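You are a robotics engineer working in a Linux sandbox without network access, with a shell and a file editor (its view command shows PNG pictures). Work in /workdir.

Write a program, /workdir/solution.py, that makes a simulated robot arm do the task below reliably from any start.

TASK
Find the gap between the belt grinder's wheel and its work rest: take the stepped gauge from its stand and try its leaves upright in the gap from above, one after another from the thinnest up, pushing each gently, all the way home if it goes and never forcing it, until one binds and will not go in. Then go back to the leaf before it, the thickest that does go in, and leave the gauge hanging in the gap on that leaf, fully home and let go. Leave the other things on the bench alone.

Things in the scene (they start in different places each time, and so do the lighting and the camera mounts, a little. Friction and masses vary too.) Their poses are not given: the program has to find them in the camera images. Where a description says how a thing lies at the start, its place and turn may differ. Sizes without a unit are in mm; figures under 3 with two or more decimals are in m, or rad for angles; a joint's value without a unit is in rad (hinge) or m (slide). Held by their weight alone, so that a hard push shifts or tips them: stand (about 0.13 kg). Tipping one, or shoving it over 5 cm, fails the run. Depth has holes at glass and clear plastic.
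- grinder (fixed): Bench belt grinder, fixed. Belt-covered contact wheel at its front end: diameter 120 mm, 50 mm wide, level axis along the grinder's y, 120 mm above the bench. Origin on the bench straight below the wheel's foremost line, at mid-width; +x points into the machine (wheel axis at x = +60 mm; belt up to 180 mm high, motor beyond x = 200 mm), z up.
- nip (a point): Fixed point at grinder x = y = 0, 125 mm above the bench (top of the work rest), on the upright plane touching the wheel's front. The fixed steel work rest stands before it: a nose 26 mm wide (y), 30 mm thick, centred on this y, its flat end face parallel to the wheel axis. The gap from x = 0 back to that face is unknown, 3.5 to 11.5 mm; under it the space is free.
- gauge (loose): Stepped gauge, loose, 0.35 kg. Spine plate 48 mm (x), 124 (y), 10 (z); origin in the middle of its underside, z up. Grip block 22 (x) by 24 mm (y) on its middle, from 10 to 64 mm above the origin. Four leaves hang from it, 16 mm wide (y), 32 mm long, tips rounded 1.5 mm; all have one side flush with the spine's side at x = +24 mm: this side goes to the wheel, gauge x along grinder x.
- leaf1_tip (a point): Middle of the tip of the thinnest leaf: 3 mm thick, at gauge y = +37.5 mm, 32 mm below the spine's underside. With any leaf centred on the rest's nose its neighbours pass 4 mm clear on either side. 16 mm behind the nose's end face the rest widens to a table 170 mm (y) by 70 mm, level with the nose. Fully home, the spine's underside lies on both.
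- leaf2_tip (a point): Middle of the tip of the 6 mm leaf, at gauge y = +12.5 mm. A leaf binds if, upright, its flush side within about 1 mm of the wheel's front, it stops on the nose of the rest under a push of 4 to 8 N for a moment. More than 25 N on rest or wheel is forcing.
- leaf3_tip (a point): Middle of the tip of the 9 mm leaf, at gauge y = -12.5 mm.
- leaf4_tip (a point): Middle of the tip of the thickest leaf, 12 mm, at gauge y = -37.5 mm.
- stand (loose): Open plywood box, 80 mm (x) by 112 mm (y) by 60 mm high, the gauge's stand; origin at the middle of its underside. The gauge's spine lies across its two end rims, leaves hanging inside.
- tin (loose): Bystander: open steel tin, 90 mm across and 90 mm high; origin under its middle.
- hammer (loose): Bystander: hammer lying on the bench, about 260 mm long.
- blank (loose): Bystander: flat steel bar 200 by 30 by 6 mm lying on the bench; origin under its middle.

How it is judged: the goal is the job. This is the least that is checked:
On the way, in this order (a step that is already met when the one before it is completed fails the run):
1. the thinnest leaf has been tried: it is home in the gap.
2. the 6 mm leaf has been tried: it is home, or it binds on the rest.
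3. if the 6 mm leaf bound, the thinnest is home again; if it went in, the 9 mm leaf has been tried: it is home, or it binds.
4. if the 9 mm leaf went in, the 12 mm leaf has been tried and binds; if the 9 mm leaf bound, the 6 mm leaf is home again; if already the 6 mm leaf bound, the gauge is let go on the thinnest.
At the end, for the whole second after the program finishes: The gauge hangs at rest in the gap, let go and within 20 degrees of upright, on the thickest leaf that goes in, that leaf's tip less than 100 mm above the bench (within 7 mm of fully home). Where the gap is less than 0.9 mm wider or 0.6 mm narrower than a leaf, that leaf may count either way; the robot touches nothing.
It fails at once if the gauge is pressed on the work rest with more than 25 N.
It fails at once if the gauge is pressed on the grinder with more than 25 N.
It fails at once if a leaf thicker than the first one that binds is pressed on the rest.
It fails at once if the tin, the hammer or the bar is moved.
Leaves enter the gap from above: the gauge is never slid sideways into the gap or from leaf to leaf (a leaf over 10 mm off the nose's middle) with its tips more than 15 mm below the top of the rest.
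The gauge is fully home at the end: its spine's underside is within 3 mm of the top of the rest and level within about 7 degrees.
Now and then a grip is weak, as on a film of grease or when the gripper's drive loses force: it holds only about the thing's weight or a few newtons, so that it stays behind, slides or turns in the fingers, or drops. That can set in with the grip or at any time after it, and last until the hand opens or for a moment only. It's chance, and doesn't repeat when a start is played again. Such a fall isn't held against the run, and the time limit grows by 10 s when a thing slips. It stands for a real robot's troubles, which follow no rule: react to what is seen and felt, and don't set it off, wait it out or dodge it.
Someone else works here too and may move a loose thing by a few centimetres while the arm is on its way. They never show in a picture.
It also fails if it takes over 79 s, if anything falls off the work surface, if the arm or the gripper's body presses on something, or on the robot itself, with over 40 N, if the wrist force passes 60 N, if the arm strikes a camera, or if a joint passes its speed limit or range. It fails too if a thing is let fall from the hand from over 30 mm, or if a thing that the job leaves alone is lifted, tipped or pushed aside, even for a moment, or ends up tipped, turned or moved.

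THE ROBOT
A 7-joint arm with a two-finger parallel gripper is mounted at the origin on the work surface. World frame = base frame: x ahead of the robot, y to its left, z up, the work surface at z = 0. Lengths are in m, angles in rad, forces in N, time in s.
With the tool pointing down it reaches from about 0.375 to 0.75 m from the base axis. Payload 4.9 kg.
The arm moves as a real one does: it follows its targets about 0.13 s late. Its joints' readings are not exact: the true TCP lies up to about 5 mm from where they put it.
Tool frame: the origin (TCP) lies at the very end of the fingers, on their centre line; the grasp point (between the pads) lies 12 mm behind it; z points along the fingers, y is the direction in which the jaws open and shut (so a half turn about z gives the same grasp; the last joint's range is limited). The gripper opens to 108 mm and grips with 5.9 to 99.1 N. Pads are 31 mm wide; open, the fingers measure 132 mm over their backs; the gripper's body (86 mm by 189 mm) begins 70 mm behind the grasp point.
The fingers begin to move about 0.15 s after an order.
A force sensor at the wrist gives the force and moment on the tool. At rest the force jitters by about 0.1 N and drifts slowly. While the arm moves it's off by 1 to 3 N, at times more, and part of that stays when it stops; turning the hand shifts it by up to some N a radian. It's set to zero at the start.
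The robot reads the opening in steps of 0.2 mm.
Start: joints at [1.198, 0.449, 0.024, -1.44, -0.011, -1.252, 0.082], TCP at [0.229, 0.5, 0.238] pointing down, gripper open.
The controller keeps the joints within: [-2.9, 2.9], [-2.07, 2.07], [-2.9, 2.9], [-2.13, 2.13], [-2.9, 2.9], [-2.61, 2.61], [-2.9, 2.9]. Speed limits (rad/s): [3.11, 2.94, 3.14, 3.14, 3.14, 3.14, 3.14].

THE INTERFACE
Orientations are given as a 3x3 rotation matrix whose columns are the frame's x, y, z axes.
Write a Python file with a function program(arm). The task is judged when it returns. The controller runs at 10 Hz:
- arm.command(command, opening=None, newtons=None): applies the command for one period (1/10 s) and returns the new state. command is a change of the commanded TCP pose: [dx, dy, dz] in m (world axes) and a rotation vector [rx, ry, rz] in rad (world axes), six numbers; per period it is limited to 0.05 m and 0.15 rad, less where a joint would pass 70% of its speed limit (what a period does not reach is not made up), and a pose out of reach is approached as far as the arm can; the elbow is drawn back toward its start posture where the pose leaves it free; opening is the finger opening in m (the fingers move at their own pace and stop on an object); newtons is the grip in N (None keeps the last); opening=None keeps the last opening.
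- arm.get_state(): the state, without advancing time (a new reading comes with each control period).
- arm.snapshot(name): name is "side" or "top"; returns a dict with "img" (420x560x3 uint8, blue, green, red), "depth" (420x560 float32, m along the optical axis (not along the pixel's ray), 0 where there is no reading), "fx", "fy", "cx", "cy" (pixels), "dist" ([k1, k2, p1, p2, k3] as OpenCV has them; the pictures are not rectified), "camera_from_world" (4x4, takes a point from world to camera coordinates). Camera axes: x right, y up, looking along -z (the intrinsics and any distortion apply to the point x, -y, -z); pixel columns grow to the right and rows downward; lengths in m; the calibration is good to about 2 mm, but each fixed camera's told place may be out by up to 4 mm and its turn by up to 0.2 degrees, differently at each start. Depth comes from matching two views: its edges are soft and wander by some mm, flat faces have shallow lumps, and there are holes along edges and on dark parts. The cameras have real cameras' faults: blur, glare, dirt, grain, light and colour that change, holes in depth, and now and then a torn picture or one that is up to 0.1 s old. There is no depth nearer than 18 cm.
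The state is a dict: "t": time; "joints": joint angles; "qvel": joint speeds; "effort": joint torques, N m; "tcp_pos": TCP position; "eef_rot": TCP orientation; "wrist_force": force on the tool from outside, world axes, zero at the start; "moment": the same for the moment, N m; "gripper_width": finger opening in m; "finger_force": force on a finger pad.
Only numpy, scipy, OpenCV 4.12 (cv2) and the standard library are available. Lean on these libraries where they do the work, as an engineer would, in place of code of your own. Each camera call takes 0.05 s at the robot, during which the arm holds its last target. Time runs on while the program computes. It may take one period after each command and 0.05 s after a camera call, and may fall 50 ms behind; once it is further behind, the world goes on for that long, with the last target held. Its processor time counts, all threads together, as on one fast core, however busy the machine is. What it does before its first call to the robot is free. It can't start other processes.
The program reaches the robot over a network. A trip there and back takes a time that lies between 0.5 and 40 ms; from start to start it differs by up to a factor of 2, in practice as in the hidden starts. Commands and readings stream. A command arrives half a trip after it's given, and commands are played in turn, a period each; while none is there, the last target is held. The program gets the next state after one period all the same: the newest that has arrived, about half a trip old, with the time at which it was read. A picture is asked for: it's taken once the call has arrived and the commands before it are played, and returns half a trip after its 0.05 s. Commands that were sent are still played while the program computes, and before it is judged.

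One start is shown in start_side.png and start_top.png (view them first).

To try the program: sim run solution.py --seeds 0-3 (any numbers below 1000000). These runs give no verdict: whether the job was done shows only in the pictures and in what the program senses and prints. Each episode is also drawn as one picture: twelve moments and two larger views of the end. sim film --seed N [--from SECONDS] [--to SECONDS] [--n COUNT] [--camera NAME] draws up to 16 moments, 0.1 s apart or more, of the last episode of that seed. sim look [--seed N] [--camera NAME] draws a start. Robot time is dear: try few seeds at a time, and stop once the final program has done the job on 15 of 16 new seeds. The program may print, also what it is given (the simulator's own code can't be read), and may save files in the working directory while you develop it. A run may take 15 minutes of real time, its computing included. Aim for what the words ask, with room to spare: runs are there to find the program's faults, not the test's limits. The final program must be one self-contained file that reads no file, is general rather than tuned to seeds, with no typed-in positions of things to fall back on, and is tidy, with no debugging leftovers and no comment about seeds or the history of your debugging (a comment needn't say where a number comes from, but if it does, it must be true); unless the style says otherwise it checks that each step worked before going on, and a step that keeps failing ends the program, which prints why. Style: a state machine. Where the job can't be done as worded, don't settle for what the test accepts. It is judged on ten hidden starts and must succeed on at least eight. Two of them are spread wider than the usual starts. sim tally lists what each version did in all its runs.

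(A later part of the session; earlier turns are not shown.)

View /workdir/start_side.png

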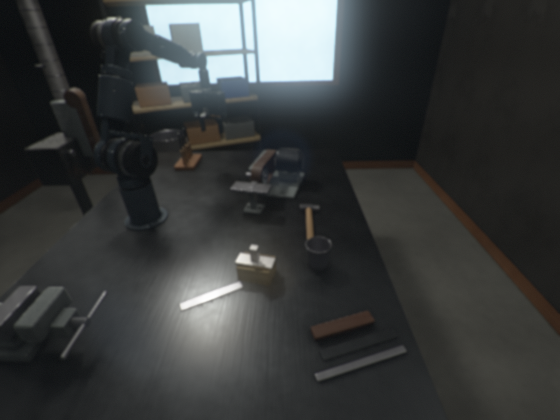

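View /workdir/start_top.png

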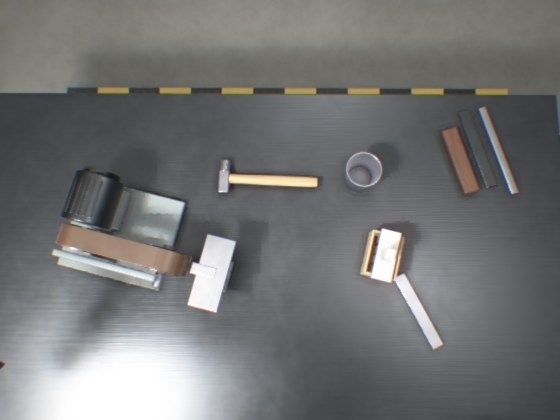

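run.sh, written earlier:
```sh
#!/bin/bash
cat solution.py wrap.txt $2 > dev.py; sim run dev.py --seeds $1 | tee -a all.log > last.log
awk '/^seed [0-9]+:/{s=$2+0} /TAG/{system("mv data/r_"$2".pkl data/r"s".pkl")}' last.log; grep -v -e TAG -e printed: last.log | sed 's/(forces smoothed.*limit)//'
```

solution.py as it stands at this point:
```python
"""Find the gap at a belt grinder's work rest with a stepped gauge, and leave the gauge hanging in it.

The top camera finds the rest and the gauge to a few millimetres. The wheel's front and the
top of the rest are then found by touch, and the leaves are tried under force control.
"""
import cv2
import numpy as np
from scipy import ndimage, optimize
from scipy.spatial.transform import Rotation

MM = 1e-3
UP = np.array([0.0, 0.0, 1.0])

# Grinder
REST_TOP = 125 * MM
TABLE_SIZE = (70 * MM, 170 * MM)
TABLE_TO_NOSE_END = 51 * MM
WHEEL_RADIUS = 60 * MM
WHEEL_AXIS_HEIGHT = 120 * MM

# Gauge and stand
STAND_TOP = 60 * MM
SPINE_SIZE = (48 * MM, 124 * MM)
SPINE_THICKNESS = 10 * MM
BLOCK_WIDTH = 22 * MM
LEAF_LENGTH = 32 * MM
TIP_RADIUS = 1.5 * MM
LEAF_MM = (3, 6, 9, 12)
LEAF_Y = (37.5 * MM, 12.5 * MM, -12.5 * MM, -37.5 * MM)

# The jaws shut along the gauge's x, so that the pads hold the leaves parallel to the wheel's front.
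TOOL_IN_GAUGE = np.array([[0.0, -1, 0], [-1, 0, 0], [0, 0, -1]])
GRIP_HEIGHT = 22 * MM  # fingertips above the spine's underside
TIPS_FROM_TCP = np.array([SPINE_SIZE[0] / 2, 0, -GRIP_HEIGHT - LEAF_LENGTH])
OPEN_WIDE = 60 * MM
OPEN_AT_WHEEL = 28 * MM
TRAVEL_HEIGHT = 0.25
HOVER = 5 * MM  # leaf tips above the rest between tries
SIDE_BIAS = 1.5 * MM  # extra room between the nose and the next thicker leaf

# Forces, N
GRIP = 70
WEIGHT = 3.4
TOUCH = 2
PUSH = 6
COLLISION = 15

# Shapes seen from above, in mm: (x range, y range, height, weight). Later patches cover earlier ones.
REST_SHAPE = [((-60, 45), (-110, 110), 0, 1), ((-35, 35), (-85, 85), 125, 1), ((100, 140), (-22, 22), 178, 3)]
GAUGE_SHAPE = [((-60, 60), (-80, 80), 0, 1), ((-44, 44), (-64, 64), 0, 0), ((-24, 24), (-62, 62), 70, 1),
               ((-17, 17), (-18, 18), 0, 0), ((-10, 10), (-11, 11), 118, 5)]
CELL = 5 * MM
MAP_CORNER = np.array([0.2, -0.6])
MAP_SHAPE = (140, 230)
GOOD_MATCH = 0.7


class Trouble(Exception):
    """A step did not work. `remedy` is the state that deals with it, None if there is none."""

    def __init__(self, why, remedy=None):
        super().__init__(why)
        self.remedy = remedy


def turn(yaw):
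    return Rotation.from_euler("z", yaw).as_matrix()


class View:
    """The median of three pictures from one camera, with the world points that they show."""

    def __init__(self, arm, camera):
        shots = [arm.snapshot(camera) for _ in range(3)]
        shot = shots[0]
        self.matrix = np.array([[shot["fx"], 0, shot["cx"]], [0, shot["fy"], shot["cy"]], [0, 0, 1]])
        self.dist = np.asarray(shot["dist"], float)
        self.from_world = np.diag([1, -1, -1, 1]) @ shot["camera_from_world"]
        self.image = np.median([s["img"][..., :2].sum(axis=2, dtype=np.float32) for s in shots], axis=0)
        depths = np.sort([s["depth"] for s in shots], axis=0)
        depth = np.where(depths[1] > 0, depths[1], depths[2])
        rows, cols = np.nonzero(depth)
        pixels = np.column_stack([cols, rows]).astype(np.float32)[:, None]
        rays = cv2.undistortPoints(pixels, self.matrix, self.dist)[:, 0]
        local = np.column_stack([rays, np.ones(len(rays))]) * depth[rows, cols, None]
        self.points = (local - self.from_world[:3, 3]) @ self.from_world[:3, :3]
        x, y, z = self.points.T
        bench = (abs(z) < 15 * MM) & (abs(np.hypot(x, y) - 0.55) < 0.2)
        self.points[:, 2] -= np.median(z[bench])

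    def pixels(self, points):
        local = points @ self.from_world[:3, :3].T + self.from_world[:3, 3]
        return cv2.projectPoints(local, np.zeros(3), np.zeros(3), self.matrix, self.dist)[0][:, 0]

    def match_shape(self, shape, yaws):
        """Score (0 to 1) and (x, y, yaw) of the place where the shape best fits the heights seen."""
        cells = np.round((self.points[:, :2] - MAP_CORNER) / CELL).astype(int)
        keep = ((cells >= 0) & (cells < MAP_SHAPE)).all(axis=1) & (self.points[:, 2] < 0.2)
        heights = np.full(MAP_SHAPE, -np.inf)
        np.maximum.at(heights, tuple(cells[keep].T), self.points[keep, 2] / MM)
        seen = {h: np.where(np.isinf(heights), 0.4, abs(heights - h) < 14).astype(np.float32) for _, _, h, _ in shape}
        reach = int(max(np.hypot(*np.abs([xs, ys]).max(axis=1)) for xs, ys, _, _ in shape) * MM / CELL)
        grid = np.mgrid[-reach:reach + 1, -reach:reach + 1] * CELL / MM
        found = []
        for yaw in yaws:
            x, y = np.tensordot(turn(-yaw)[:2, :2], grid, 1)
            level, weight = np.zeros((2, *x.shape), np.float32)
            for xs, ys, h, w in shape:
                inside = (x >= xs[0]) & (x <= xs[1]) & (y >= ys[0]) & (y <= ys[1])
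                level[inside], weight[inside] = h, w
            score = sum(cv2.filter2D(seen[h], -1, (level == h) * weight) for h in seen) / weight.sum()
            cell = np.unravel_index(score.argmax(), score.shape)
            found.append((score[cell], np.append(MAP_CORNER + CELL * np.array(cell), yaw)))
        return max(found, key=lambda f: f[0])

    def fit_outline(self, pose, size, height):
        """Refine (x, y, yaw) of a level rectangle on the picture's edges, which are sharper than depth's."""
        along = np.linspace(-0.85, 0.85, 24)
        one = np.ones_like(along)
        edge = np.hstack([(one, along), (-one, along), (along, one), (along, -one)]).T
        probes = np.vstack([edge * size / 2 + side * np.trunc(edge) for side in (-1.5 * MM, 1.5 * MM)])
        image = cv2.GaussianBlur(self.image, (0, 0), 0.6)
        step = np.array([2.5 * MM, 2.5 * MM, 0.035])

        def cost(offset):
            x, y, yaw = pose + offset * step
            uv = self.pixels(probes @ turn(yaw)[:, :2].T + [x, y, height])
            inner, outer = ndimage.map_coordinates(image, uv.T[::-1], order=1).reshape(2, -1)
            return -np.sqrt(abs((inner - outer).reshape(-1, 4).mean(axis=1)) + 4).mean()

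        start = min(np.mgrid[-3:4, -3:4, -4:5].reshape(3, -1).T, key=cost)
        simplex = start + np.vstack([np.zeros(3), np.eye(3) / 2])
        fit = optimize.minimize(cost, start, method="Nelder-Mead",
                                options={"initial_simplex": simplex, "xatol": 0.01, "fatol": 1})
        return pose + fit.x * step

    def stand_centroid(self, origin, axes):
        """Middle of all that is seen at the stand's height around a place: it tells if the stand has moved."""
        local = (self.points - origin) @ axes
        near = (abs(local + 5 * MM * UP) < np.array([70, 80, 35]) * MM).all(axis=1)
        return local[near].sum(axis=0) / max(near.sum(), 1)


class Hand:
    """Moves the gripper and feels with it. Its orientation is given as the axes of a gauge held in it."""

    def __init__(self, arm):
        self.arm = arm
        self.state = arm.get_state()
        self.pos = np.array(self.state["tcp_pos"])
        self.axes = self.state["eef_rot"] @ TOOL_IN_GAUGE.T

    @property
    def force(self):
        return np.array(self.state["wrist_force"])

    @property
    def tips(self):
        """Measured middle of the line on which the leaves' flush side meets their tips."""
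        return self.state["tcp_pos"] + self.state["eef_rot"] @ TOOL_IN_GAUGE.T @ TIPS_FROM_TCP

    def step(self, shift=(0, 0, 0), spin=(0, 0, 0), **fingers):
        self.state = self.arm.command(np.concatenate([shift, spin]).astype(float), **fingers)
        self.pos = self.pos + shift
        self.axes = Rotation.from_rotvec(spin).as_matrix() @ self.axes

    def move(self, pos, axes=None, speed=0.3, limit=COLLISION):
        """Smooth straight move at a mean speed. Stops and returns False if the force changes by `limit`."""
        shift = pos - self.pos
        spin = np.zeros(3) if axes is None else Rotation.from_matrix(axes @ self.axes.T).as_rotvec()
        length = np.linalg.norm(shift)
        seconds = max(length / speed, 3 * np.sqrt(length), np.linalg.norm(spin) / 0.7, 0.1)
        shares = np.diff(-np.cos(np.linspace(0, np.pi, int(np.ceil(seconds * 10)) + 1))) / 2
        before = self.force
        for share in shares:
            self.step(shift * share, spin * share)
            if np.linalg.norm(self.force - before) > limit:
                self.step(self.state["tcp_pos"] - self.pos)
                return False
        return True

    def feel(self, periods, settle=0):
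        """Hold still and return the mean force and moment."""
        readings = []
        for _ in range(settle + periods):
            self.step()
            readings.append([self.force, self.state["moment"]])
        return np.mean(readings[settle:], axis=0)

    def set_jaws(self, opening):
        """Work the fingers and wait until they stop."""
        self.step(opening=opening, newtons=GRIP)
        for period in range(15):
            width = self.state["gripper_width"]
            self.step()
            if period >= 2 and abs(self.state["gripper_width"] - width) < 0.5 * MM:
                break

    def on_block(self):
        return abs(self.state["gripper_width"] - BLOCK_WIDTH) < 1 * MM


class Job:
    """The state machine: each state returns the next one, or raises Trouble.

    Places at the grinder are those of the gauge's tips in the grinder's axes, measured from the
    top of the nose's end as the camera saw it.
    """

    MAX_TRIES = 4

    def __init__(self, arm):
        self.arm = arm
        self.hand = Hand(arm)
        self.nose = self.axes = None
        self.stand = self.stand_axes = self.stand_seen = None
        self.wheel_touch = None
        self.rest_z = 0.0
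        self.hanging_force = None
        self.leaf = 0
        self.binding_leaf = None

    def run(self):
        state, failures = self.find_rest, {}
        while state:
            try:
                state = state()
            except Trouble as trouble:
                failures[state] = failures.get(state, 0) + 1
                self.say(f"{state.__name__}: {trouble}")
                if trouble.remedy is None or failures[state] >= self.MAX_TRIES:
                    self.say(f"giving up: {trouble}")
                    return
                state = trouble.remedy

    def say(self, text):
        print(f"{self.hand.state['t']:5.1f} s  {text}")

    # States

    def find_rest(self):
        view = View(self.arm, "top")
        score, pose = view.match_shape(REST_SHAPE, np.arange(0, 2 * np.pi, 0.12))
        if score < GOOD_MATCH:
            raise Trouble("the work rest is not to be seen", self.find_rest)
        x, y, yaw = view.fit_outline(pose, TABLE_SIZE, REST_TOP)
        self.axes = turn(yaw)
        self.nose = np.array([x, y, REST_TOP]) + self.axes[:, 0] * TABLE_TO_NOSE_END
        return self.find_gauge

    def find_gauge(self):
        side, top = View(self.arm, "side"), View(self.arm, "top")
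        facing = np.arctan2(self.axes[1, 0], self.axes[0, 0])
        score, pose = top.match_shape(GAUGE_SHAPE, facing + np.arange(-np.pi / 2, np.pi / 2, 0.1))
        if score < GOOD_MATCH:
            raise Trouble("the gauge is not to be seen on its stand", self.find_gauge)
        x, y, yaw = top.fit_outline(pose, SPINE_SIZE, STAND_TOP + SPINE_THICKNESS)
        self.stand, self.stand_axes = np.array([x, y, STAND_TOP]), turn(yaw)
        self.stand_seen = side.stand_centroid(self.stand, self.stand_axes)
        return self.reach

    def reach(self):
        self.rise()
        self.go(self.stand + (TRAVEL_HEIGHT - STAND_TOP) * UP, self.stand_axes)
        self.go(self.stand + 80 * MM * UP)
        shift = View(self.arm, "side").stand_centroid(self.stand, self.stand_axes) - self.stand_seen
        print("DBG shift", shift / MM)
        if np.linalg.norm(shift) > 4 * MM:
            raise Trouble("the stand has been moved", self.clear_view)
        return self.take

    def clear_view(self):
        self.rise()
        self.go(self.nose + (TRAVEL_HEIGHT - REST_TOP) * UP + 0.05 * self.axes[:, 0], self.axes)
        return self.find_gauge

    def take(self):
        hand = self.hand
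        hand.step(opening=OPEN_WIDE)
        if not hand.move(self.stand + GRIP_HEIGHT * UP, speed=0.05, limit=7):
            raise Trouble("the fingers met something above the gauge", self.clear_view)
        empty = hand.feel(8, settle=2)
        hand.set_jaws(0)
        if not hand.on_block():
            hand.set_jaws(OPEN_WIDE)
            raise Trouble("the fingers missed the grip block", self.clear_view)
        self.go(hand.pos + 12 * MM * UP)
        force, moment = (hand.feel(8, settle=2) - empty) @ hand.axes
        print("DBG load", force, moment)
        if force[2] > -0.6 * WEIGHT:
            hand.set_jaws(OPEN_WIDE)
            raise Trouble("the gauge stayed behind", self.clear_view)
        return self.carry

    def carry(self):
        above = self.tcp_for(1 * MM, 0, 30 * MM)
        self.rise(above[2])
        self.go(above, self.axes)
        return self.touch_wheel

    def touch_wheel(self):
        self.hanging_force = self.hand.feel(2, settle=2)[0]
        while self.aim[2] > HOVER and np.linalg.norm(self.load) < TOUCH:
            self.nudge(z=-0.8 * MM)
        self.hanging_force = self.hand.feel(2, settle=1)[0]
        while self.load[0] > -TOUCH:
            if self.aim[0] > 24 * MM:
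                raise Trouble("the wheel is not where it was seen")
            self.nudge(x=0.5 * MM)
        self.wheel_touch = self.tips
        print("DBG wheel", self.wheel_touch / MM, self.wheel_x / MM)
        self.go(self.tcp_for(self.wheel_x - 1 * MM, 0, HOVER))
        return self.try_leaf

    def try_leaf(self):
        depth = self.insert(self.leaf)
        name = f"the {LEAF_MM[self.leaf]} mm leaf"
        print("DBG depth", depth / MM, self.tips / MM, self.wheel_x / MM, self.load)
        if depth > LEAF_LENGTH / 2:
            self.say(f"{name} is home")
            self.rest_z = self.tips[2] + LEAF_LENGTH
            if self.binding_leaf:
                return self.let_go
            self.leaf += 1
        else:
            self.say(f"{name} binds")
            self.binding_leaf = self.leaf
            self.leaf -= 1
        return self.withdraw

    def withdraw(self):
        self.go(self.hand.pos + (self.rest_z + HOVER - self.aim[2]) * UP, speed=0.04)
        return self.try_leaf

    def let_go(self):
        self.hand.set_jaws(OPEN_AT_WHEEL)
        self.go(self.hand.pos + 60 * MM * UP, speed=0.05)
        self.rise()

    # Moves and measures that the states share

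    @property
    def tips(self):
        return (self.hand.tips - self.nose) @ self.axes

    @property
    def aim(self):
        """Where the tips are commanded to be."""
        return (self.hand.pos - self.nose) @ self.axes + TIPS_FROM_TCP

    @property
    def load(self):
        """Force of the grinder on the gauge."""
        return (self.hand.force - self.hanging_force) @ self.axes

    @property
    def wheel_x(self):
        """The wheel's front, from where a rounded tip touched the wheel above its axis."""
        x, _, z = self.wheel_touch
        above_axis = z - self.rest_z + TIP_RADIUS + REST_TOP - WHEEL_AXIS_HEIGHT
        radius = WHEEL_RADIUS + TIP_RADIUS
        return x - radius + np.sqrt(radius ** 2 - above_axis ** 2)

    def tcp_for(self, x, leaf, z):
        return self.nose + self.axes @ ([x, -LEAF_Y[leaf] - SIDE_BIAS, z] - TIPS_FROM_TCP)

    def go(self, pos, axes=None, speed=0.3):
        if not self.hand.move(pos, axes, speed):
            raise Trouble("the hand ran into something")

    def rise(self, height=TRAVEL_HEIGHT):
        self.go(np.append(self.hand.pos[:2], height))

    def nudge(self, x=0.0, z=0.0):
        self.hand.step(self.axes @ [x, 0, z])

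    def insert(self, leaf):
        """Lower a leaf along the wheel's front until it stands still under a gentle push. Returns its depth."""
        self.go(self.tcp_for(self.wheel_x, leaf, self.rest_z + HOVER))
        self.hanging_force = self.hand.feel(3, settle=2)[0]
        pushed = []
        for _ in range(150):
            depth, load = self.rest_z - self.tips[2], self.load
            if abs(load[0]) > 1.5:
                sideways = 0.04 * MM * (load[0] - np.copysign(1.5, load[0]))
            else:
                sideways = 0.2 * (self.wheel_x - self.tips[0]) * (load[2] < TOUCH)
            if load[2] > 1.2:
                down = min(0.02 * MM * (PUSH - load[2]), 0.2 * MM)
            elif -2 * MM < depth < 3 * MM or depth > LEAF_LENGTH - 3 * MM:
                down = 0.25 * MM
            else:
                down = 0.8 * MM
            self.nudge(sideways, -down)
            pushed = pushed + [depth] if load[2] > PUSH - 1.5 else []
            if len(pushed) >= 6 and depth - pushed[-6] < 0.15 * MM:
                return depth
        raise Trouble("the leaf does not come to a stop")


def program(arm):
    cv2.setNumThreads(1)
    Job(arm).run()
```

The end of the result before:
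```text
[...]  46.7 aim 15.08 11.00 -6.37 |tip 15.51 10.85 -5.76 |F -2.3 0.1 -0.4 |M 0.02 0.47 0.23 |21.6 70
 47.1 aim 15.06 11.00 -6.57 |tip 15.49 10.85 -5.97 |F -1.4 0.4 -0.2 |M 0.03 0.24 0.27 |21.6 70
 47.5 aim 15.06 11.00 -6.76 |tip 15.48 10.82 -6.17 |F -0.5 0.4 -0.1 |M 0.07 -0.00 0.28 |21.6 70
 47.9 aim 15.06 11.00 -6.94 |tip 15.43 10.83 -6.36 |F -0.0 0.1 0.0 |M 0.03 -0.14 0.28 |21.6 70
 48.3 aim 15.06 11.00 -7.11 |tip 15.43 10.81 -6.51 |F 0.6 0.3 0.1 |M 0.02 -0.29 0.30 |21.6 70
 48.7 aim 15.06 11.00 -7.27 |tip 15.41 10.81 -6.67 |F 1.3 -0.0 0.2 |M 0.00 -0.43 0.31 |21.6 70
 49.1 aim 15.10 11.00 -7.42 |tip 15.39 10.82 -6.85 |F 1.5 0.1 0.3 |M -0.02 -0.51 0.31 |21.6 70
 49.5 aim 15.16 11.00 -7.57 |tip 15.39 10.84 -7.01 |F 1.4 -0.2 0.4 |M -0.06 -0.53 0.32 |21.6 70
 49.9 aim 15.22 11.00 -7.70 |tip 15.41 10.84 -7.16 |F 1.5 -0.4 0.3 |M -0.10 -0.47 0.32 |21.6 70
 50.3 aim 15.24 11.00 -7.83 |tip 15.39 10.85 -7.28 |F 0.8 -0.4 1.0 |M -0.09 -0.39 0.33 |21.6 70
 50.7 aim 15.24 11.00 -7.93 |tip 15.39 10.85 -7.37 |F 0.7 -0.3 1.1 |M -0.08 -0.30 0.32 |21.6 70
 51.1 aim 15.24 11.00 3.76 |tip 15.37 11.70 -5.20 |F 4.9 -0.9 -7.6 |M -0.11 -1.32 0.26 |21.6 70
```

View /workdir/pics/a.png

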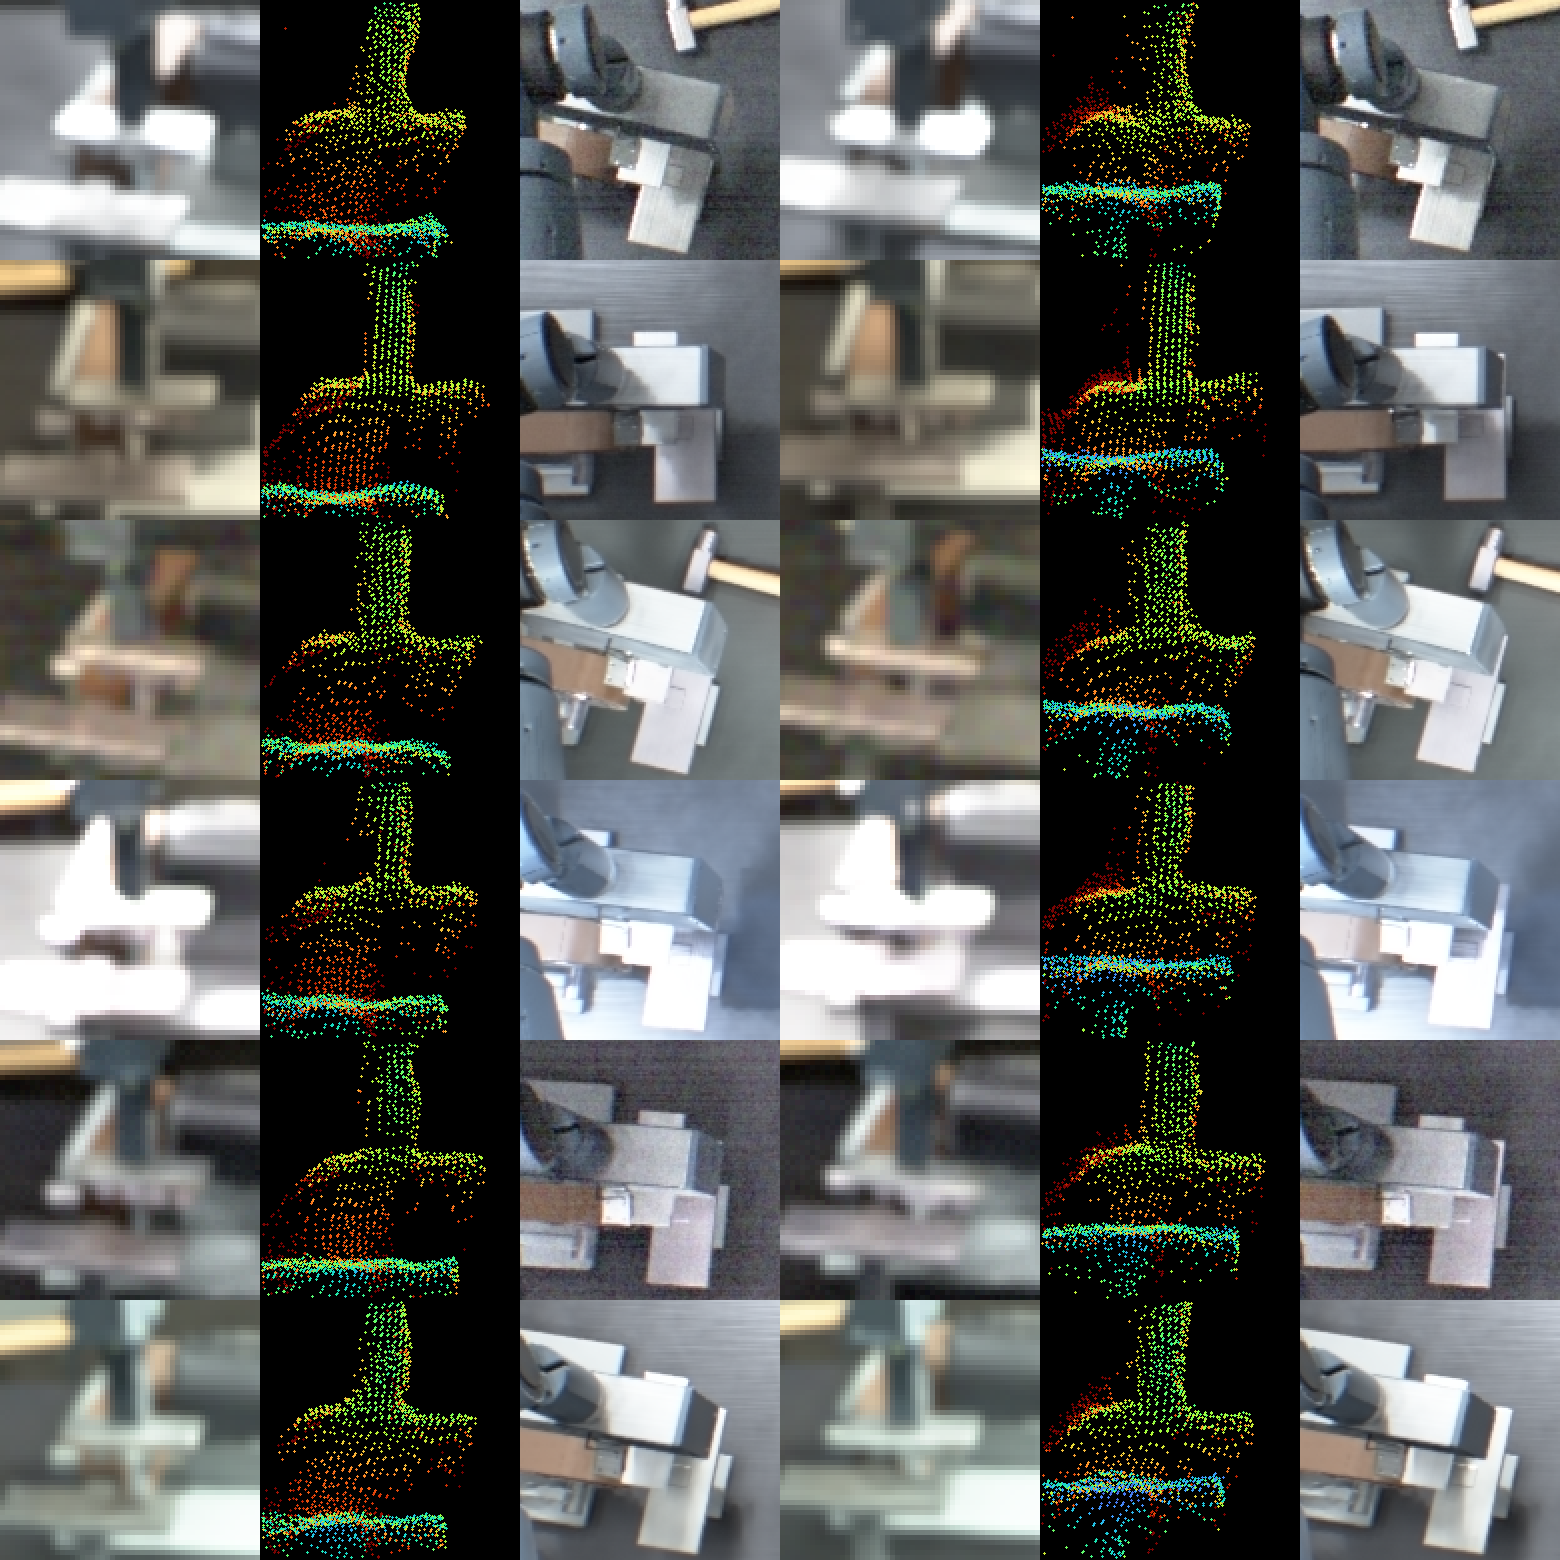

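```bash
cd /workdir; python3 - <<'E'
s=open('solution.py').read()
head=s[:s.index('class Hand:')]
a=head.index('# The jaws shut along');b=head.index('# Shapes seen from above')
head=head[:a]+'''# The jaws shut along the gauge's x and the fingertips stand on its spine, which squares it in the hand.
TOOL_IN_GAUGE = np.array([[0.0, -1, 0], [-1, 0, 0], [0, 0, -1]])
TIPS_FROM_TCP = np.array([SPINE_SIZE[0] / 2, 0, -SPINE_THICKNESS - LEAF_LENGTH])
JAWS_WIDE = 64 * MM
JAWS_LOOSE = 25.5 * MM  # free of the grip block, yet clear of the wheel
TRAVEL_HEIGHT = 0.25
HOVER = 5 * MM  # leaf tips above the rest between tries
SIDE_BIAS = 1.5 * MM  # extra room between the nose and the next thicker leaf
THROAT = REST_TOP - WHEEL_AXIS_HEIGHT + TIP_RADIUS  # depth at which a tip has passed the narrowest place
FELT_TOLERANCE = 1.5 * MM
SEEN_TOLERANCE = 7 * MM

# Travel per period while feeling for contact
CREEP = 0.17 * MM
FEED = 0.8 * MM

# Forces, N
GRIP = 55
FIRM_GRIP = 99
WEIGHT = 3.4
TOUCH = 2
ENTRY_PUSH = 5.5
HOME_PUSH = 7.5
COLLISION = 15

'''+head[b:]
head=head.replace("BLOCK_WIDTH = 22 * MM\n","BLOCK_WIDTH = 22 * MM\nBLOCK_TOP = 64 * MM\n")
a=head.index('    def stand_centroid')
head=head[:a]+'''    def within(self, origin, axes, *ranges_mm):
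        """The points in a box given by its x, y and z ranges in some frame, in that frame's coordinates."""
        low, high = np.sort(ranges_mm).T * MM
        local = (self.points - origin) @ axes
        return local[((local > low) & (local < high)).all(axis=1)]


'''
body='''class Hand:
    """Moves the gripper and feels with it. Its orientation is given as the axes of a gauge held in it."""

    def __init__(self, arm):
        self.arm = arm
        self.state = arm.get_state()
        self.pos = np.array(self.state["tcp_pos"])
        self.axes = self.state["eef_rot"] @ TOOL_IN_GAUGE.T
        self.gripping = False
        self.weak = False

    @property
    def force(self):
        return np.array(self.state["wrist_force"])

    @property
    def on_block(self):
        return abs(self.state["gripper_width"] - BLOCK_WIDTH) < FELT_TOLERANCE

    def step(self, shift=(0, 0, 0), spin=(0, 0, 0), opening=None):
        """One control period. A grip that has been found weak is tightened."""
        command = np.concatenate([shift, spin]).astype(float)
        self.state = self.arm.command(command, opening=opening, newtons=FIRM_GRIP if self.weak else GRIP)
        self.pos = self.pos + shift
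        self.axes = Rotation.from_rotvec(spin).as_matrix() @ self.axes
        if self.gripping and self.state["finger_force"] < 0.75 * GRIP:
            self.weak = True

    def move(self, pos, axes=None, speed=0.3, remedy=None):
        """Smooth move at a mean speed, on an arc round the base. It stops if it runs into something."""
        start, end = (np.array([np.hypot(x, y), np.arctan2(y, x), z]) for x, y, z in (self.pos, pos))
        spin = np.zeros(3) if axes is None else Rotation.from_matrix(axes @ self.axes.T).as_rotvec()
        length = np.linalg.norm(pos - self.pos)
        seconds = max(length / speed, 3 * np.sqrt(length), np.linalg.norm(spin) / 0.7, 0.1)
        done = (1 - np.cos(np.linspace(0, np.pi, int(np.ceil(seconds * 10)) + 1))) / 2
        before = self.force
        for share, gain in zip(done[1:], np.diff(done)):
            radius, bearing, z = start + share * (end - start)
            self.step([radius * np.cos(bearing), radius * np.sin(bearing), z] - self.pos, spin * gain)
            if np.linalg.norm(self.force - before) > COLLISION:
                self.step(self.state["tcp_pos"] - self.pos)
                raise Trouble("the hand ran into something", remedy)

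    def rise(self, height=TRAVEL_HEIGHT):
        self.move(np.append(self.pos[:2], height))

    def feel(self):
        """Come to rest and return the mean force."""
        readings = []
        for _ in range(4):
            self.step()
            readings.append(self.force)
        return np.mean(readings[2:], axis=0)

    def touch(self, direction, reach, pace):
        """Advance until something is felt. Returns False if nothing is within reach."""
        free = self.feel()
        for _ in range(round(reach / pace)):
            self.step(direction * pace)
            if np.linalg.norm(self.force - free) > TOUCH and (self.force - free) @ direction < -TOUCH / 2:
                return True
        return False

    def set_jaws(self, opening):
        """Work the fingers and wait until they stop."""
        self.gripping = self.weak = False
        self.step(opening=opening)
        for period in range(15):
            width = self.state["gripper_width"]
            self.step()
            if period >= 2 and abs(self.state["gripper_width"] - width) < 0.5 * MM:
                break
        self.gripping = opening == 0


class Job:
    """The state machine: each state returns the next one, or raises Trouble.

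    Places at the grinder are those of the gauge's tips (mid-length, on the flush side) in the
    grinder's axes, measured from the top of the nose's end as the camera saw it.
    """

    MAX_FAILURES = 4

    def __init__(self, arm):
        self.arm = arm
        self.hand = Hand(arm)
        self.nose = self.axes = None
        self.stand = self.stand_axes = self.stand_seen = None
        self.wheel_touch = None
        self.rest_z = 0.0
        self.sag = 0.0  # how far the gauge has slid down in the fingers
        self.free_force = None
        self.leaf = 0
        self.binding_leaf = None

    def run(self):
        state, failures = self.find_rest, Counter()
        while state:
            try:
                state = state()
            except Trouble as trouble:
                failures[state] += 1
                if trouble.remedy is None or failures[state] >= self.MAX_FAILURES:
                    self.say(f"giving up in {state.__name__}: {trouble}")
                    return
                self.say(f"{state.__name__}: {trouble}")
                state = trouble.remedy

    def say(self, text):
        print(f"{self.hand.state['t']:5.1f} s  {text}")

    # States: fetching the gauge

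    def find_rest(self):
        view = View(self.arm, "top")
        score, pose = view.match_shape(REST_SHAPE, np.arange(0, 2 * np.pi, 0.12))
        if score < GOOD_MATCH:
            raise Trouble("the work rest is not to be seen", self.find_rest)
        x, y, yaw = view.fit_outline(pose, TABLE_SIZE, REST_TOP)
        self.axes = turn(yaw)
        self.nose = np.array([x, y, REST_TOP]) + self.axes[:, 0] * TABLE_TO_NOSE_END
        return self.find_gauge

    def find_gauge(self):
        """The stand hides the leaves, so the flush side is taken to be the one that faces the grinder's way."""
        side, top = View(self.arm, "side"), View(self.arm, "top")
        facing = np.arctan2(self.axes[1, 0], self.axes[0, 0])
        score, pose = top.match_shape(GAUGE_SHAPE, facing + np.arange(-np.pi / 2, np.pi / 2, 0.1))
        if score < GOOD_MATCH:
            raise Trouble("the gauge is not to be seen on its stand", self.find_gauge)
        x, y, yaw = top.fit_outline(pose, SPINE_SIZE, STAND_TOP + SPINE_THICKNESS)
        self.stand, self.stand_axes = np.array([x, y, STAND_TOP]), turn(yaw)
        self.stand_seen = self.stand_centroid(side)
        return self.reach

    def reach(self):
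        hand = self.hand
        hand.step(opening=JAWS_WIDE)
        hand.move(np.append(self.stand[:2], TRAVEL_HEIGHT), self.stand_axes)
        hand.move(self.stand + (BLOCK_TOP + 14 * MM) * UP, remedy=self.clear_view)
        shift = self.stand_centroid(View(self.arm, "side")) - self.stand_seen
        if np.linalg.norm(shift) > 5 * MM:
            raise Trouble("the stand has been moved", self.clear_view)
        hand.move(self.stand + (SPINE_THICKNESS + 6 * MM) * UP, speed=0.06, remedy=self.clear_view)
        return self.take

    def clear_view(self):
        self.hand.rise()
        self.hand.move(np.append((self.nose + 50 * MM * self.axes[:, 0])[:2], TRAVEL_HEIGHT))
        return self.find_gauge

    def take(self):
        hand = self.hand
        empty = hand.feel()
        hand.set_jaws(JAWS_LOOSE)
        if not hand.touch(-UP, 14 * MM, 0.4 * MM):
            raise Trouble("the fingers do not find the spine", self.clear_view)
        self.rest_z = hand.state["tcp_pos"][2] - STAND_TOP - SPINE_THICKNESS
        self.sag = 0.0
        hand.step(0.6 * MM * UP)
        hand.set_jaws(0)
        if not hand.on_block:
            hand.set_jaws(JAWS_WIDE)
            raise Trouble("the fingers missed the grip block", self.clear_view)
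        hand.move(hand.pos + 6 * MM * UP)
        if (empty - hand.feel())[2] < 0.6 * WEIGHT or hand.weak:
            raise Trouble("the grip is weak", self.put_back)
        return self.carry

    def put_back(self):
        self.hand.touch(-UP, 6 * MM, 0.5 * MM)
        self.hand.set_jaws(JAWS_WIDE)
        return self.clear_view

    def carry(self):
        above = self.tcp_for(1 * MM, 45 * MM)
        self.hand.rise(above[2])
        self.check_held()
        self.hand.move(above, self.axes)
        self.hand.feel()
        view = self.look_at_gauge()
        origin = self.hand.pos - (SPINE_THICKNESS + self.sag) * UP
        if len(view.within(origin, self.axes, (-35, -5), (-45, 45), (-30, -16))) > 25 and not self.sag:
            raise Trouble("the gauge stood the other way round, with its leaves away from the wheel")
        self.hand.move(self.tcp_for(1 * MM, self.rest_z + HOVER + SEEN_TOLERANCE))
        return self.touch_wheel

    # States: measuring the gap

    def touch_wheel(self):
        hand = self.hand
        if hand.touch(-UP, hand.pos[2] - self.tcp_for(0, self.rest_z + HOVER)[2], FEED):
            hand.move(hand.pos + 3 * MM * (UP - self.axes[:, 0]))
        if not hand.touch(self.axes[:, 0], 26 * MM - self.tips[0], 0.6 * MM):
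            raise Trouble("the wheel is not where it was seen")
        self.wheel_touch = self.tips
        hand.step(-1.5 * MM * self.axes[:, 0])
        return self.line_up

    def line_up(self):
        self.hand.move(self.tcp_for(self.wheel_x, self.rest_z + HOVER), remedy=self.withdraw)
        force = self.hand.feel()
        if self.free_force is not None and (force - self.free_force)[2] > WEIGHT / 2:
            self.hand.weak = True
        else:
            self.free_force = force
        return self.push

    def push(self):
        self.press(ENTRY_PUSH)
        self.look_at_gauge()
        short = LEAF_LENGTH - self.depth
        if short < 1.5 * SEEN_TOLERANCE:
            if self.hand.weak or abs(short) > FELT_TOLERANCE:
                raise Trouble("the grip has given way", self.regrip_in_gap)
        elif self.hand.weak or self.depth < -FELT_TOLERANCE:
            raise Trouble("the grip has given way", self.regrip_on_nose)
        return self.decide

    def decide(self):
        name = f"the {LEAF_MM[self.leaf]} mm leaf"
        if self.depth > LEAF_LENGTH - 2 * FELT_TOLERANCE:
            self.say(f"{name} is home")
            self.rest_z = self.tips[2] + LEAF_LENGTH
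            if self.leaf + 1 == self.binding_leaf:
                return self.let_go
            if self.leaf + 1 == len(LEAF_MM):
                raise Trouble("no leaf binds")
            self.leaf += 1
        elif self.leaf == 0:
            self.wheel_touch = None
            raise Trouble(f"{name} missed the gap", self.withdraw)
        else:
            self.say(f"{name} binds")
            self.binding_leaf = self.leaf
            self.leaf -= 1
        return self.withdraw

    def withdraw(self):
        hand, sag = self.hand, self.sag
        hand.move(hand.pos + (self.depth + HOVER) * UP, speed=0.035)
        hand.step()
        self.look_at_gauge()
        if self.sag > sag:
            self.leaf = int(np.argmin(abs(self.tips[1] + LEAF_Y)))
            raise Trouble("the gauge stayed behind", self.push)
        if self.wheel_touch is None:
            hand.move(hand.pos - 2 * MM * self.axes[:, 0])
            return self.touch_wheel
        return self.line_up

    def regrip_in_gap(self):
        """Let the gauge settle on the rest, slide the fingers down to its spine and grip afresh."""
        hanging = self.free_force
        self.hand.set_jaws(JAWS_LOOSE)
        self.sag, self.free_force = 0.0, hanging + WEIGHT * UP
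        self.press(ENTRY_PUSH)
        self.free_force = hanging
        self.hand.set_jaws(0)
        self.check_held()
        return self.decide

    def regrip_on_nose(self):
        """Grip afresh if the fingertips pin the gauge on the nose; if not, do so on a leaf that goes in."""
        self.press(HOME_PUSH)
        self.sag = max(self.sag - self.depth, 0.0)
        if self.sag < FELT_TOLERANCE:
            self.sag = 0.0
            self.hand.set_jaws(JAWS_LOOSE)
            self.hand.set_jaws(0)
            return self.push
        self.hand.weak = True
        if self.leaf == 0:
            self.wheel_touch = None
        else:
            self.leaf -= 1
        return self.withdraw

    def let_go(self):
        hand = self.hand
        home = hand.state["tcp_pos"]
        hand.step(0.4 * MM * UP)
        hand.set_jaws(JAWS_LOOSE)
        if hand.on_block:
            raise Trouble("the fingers do not open", self.let_go)
        hand.move(hand.pos + 100 * MM * UP, speed=0.06)
        if abs(self.spine_drop(View(self.arm, "side"), home)) > SEEN_TOLERANCE:
            raise Trouble("the gauge does not look home after letting go")
        self.say(f"done: the gap takes {LEAF_MM[self.leaf]} mm but not {LEAF_MM[self.binding_leaf]} mm")

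    # Measures and moves that the states share

    @property
    def tips(self):
        state = self.hand.state
        tips = state["tcp_pos"] + state["eef_rot"] @ TOOL_IN_GAUGE.T @ TIPS_FROM_TCP - self.sag * UP
        return (tips - self.nose) @ self.axes

    @property
    def depth(self):
        return self.rest_z - self.tips[2]

    @property
    def wheel_x(self):
        """The wheel's front, from where a rounded tip touched the wheel above its axis."""
        x, _, z = self.wheel_touch
        radius = WHEEL_RADIUS + TIP_RADIUS
        return x - radius + np.sqrt(radius ** 2 - (z - self.rest_z + THROAT) ** 2)

    def tcp_for(self, x, z):
        """Where the hand must be for the tips to be at x and z, with the present leaf in line with the nose."""
        return self.nose + self.axes @ ([x, -LEAF_Y[self.leaf] - SIDE_BIAS, z + self.sag] - TIPS_FROM_TCP)

    def stand_centroid(self, view):
        points = view.within(self.stand, self.stand_axes, (-70, 70), (-80, 80), (-40, 30))
        return points.sum(axis=0) / max(len(points), 1)

    def spine_drop(self, view, tcp):
        """How far the top of the spine's end away from the wheel lies below the fingertips (nan if unseen)."""
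        outward = np.sign((tcp - self.nose) @ self.axes[:, 1])
        points = view.within(tcp, self.axes, (-18, 22), (24 * outward, 54 * outward), (-60, 25))
        return -np.percentile(points[:, 2], 75) if len(points) >= 8 else np.nan

    def check_held(self):
        if self.hand.state["gripper_width"] < BLOCK_WIDTH / 2:
            raise Trouble("the gauge has dropped", self.clear_view)

    def look_at_gauge(self):
        """Check with the side camera that the gauge is still where it was in the fingers."""
        self.check_held()
        view = View(self.arm, "side")
        sag = self.spine_drop(view, self.hand.pos)
        if abs(sag - self.sag) > SEEN_TOLERANCE and max(sag, self.sag) > 0:
            self.sag = max(sag, 0.0)
            self.hand.weak = True
        return view

    def press(self, entry_push):
        """Lower the leaf along the wheel's front until it stands still under a gentle push."""
        margin = FELT_TOLERANCE if self.leaf == 0 else 0.5 * MM
        depths, pushed = [self.depth], 0
        for _ in range(200):
            depth = self.depth
            across, _, against = (self.hand.force - self.free_force) @ self.axes
            push = entry_push if depth < THROAT else HOME_PUSH
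            pushed = pushed + 1 if against > push - 1 else 0
            if pushed >= 7 and depth - depths[-6] < 0.15 * MM:
                return
            if pushed >= 2 and depth > LEAF_LENGTH - margin or depth > LEAF_LENGTH + 3 * MM:
                return

            # Creep where the tip or the spine is about to land, and slow down as the push builds up.
            room = (0 if depth < TIP_RADIUS else LEAF_LENGTH) - margin - depth
            down = np.clip(CREEP + 0.3 * room, CREEP, FEED)
            if against > TOUCH:
                down = min(down, 0.03 * MM * (push - against) + 0.75 * (depth - depths[-1]))

            # Give way to sideways force; above the gap, keep to the wheel's front.
            sideways = 0.04 * MM * (across - np.clip(across, -1, 1))
            if depth < 0 and against < TOUCH:
                sideways += 0.2 * (self.wheel_x - self.tips[0])
            depths.append(depth)
            self.hand.step(self.axes @ [sideways, 0, -down])
        raise Trouble("the leaf does not come to a stop", self.push)


def program(arm):
    cv2.setNumThreads(1)
    Job(arm).run()
'''
head=head.replace('"""\nimport cv2','"""\nfrom collections import Counter\n\nimport cv2').replace("LEAF_Y = (37.5 * MM, 12.5 * MM, -12.5 * MM, -37.5 * MM)","LEAF_Y = np.array([37.5, 12.5, -12.5, -37.5]) * MM")
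open('solution.py','w').write(head+body)
E
cat >> wrap.txt <<'E'
_J0=Job
class Job(_J0):
    drops=[]
    def run(s):
        s.drops=[];_J0.run(s);print('DBG drops',np.round(s.drops,1))
        ff=[(round(r['t'],1),round(r['finger_force'])) for p,r in s.arm.log if r['gripper_width']<.0225 and abs(r['finger_force']-GRIP)>5]
        if ff:print('DBG ff',len(ff),ff[:4],ff[-2:])
    def spine_drop(s,v,t):
        r=_J0.spine_drop(s,v,t);s.drops.append(r/MM)
        if len(s.drops)==1:print('DBG flip',len(v.within(t-.01*UP,s.axes,(-35,-5),(-45,45),(-30,-16))),'restz %.2f'%(s.rest_z/MM))
        return r
    def press(s,p):
        n=len(s.arm.log);_J0.press(s,p);F=np.array([(r['wrist_force']-s.free_force)@s.axes for p,r in s.arm.log[n-1:]])
        print('DBG depth %.2f x-wheel %.2f n %d'%(s.depth/MM,(s.tips[0]-s.wheel_x)/MM,len(F)),'F',F[-1].round(1),'max',abs(F).max(0).round(1))
E
cat > probe.txt <<'E'

_J=Job
class Job(_J):
    def let_go(s):
        h=s.hand;_J.withdraw(s);s.leaf=0;h.move(s.tcp_for(s.wheel_x-.5*MM,s.rest_z+HOVER));h.feel();h.move(h.pos-11*MM*UP,speed=.008)
        a=h.touch(-s.axes[:,0],.012,.5*MM);n=s.tips[0];h.step(s.axes[:,0]*1.2*MM)
        h.move(h.pos+11*MM*UP);h.move(s.tcp_for(n-3.5*MM,s.rest_z+HOVER)-s.axes[:,1]*25*MM);h.feel();h.move(h.pos-10*MM*UP,speed=.008)
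        b=h.touch(s.axes[:,1],.015,.5*MM);y=s.tips[1];h.step(-s.axes[:,1]*2*MM)
        print('DBG TRUTH gap %.2f ex %.2f  yerr(+ = thick side nearer) %.2f'%((s.wheel_x-n)/MM+3,n/MM-3,-58.5-y/MM),a,b,'dyaw %.2f'%Rotation.from_matrix(s.axes@s.stand_axes.T).as_rotvec()[2])
E
./run.sh 6-11 probe.txt
```

```text
seed 6: ran (32.59 s, 1.02 s of it while the program computed)
  peaks : {'wrist_N': 29.8, 'joint_speed': 0.35}
    DBG flip 0 restz 1.59
    DBG depth 29.89 x-wheel 0.20 n 93 F [-0.3  5.6 16.5] max [ 2.3  6.4 17.1]
     27.8 s  push: the grip has given way
    DBG depth 29.71 x-wheel 2.75 n 15 F [1.5 1.7 7.7] max [9.  1.7 7.8]
     30.3 s  the 3 mm leaf is home
     30.7 s  giving up in withdraw: the hand ran into something
    DBG drops [3.2 5.4]
    DBG ff 112 [(16.8, 28), (16.9, 99), (17.0, 99), (17.1, 99)] [(27.8, 99), (28.3, 16)]
    END 30.7333
seed 7: ran (12.51 s, 0.88 s of it while the program computed)
  peaks : {'wrist_N': 19.08, 'joint_speed': 0.23}
     10.7 s  giving up in take: the hand ran into something
    DBG drops []
    END 10.65
seed 8: ran (12.48 s, 0.86 s of it while the program computed)
  peaks : {'wrist_N': 18.51, 'joint_speed': 0.26}
     10.7 s  giving up in take: the hand ran into something
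    DBG drops []
    END 10.7
seed 9: ran (12.87 s, 0.86 s of it while the program computed)
  peaks : {'wrist_N': 17.4, 'joint_speed': 0.25}
     11.1 s  giving up in take: the hand ran into something
    DBG drops []
    END 11.05
seed 10: ran (12.59 s, 0.97 s of it while the program computed)
  peaks : {'wrist_N': 18.13, 'joint_speed': 0.26}
     10.8 s  giving up in take: the hand ran into something
    DBG drops []
    END 10.75
seed 11: ran (12.4 s, 0.95 s of it while the program computed)
  peaks : {'wrist_N': 18.35, 'joint_speed': 0.24}
     10.5 s  giving up in take: the hand ran into something
    DBG drops []
    END 10.5083
seed 6 drawn, picture: /workdir/pics/film_22_6.png
seed 7 drawn, picture: /workdir/pics/film_22_7.png
seed 8 drawn, picture: /workdir/pics/film_22_8.png
seed 9 drawn, picture: /workdir/pics/film_22_9.png
seed 10 drawn, picture: /workdir/pics/film_22_10.png
seed 11 drawn, picture: /workdir/pics/film_22_11.png
6 run
```

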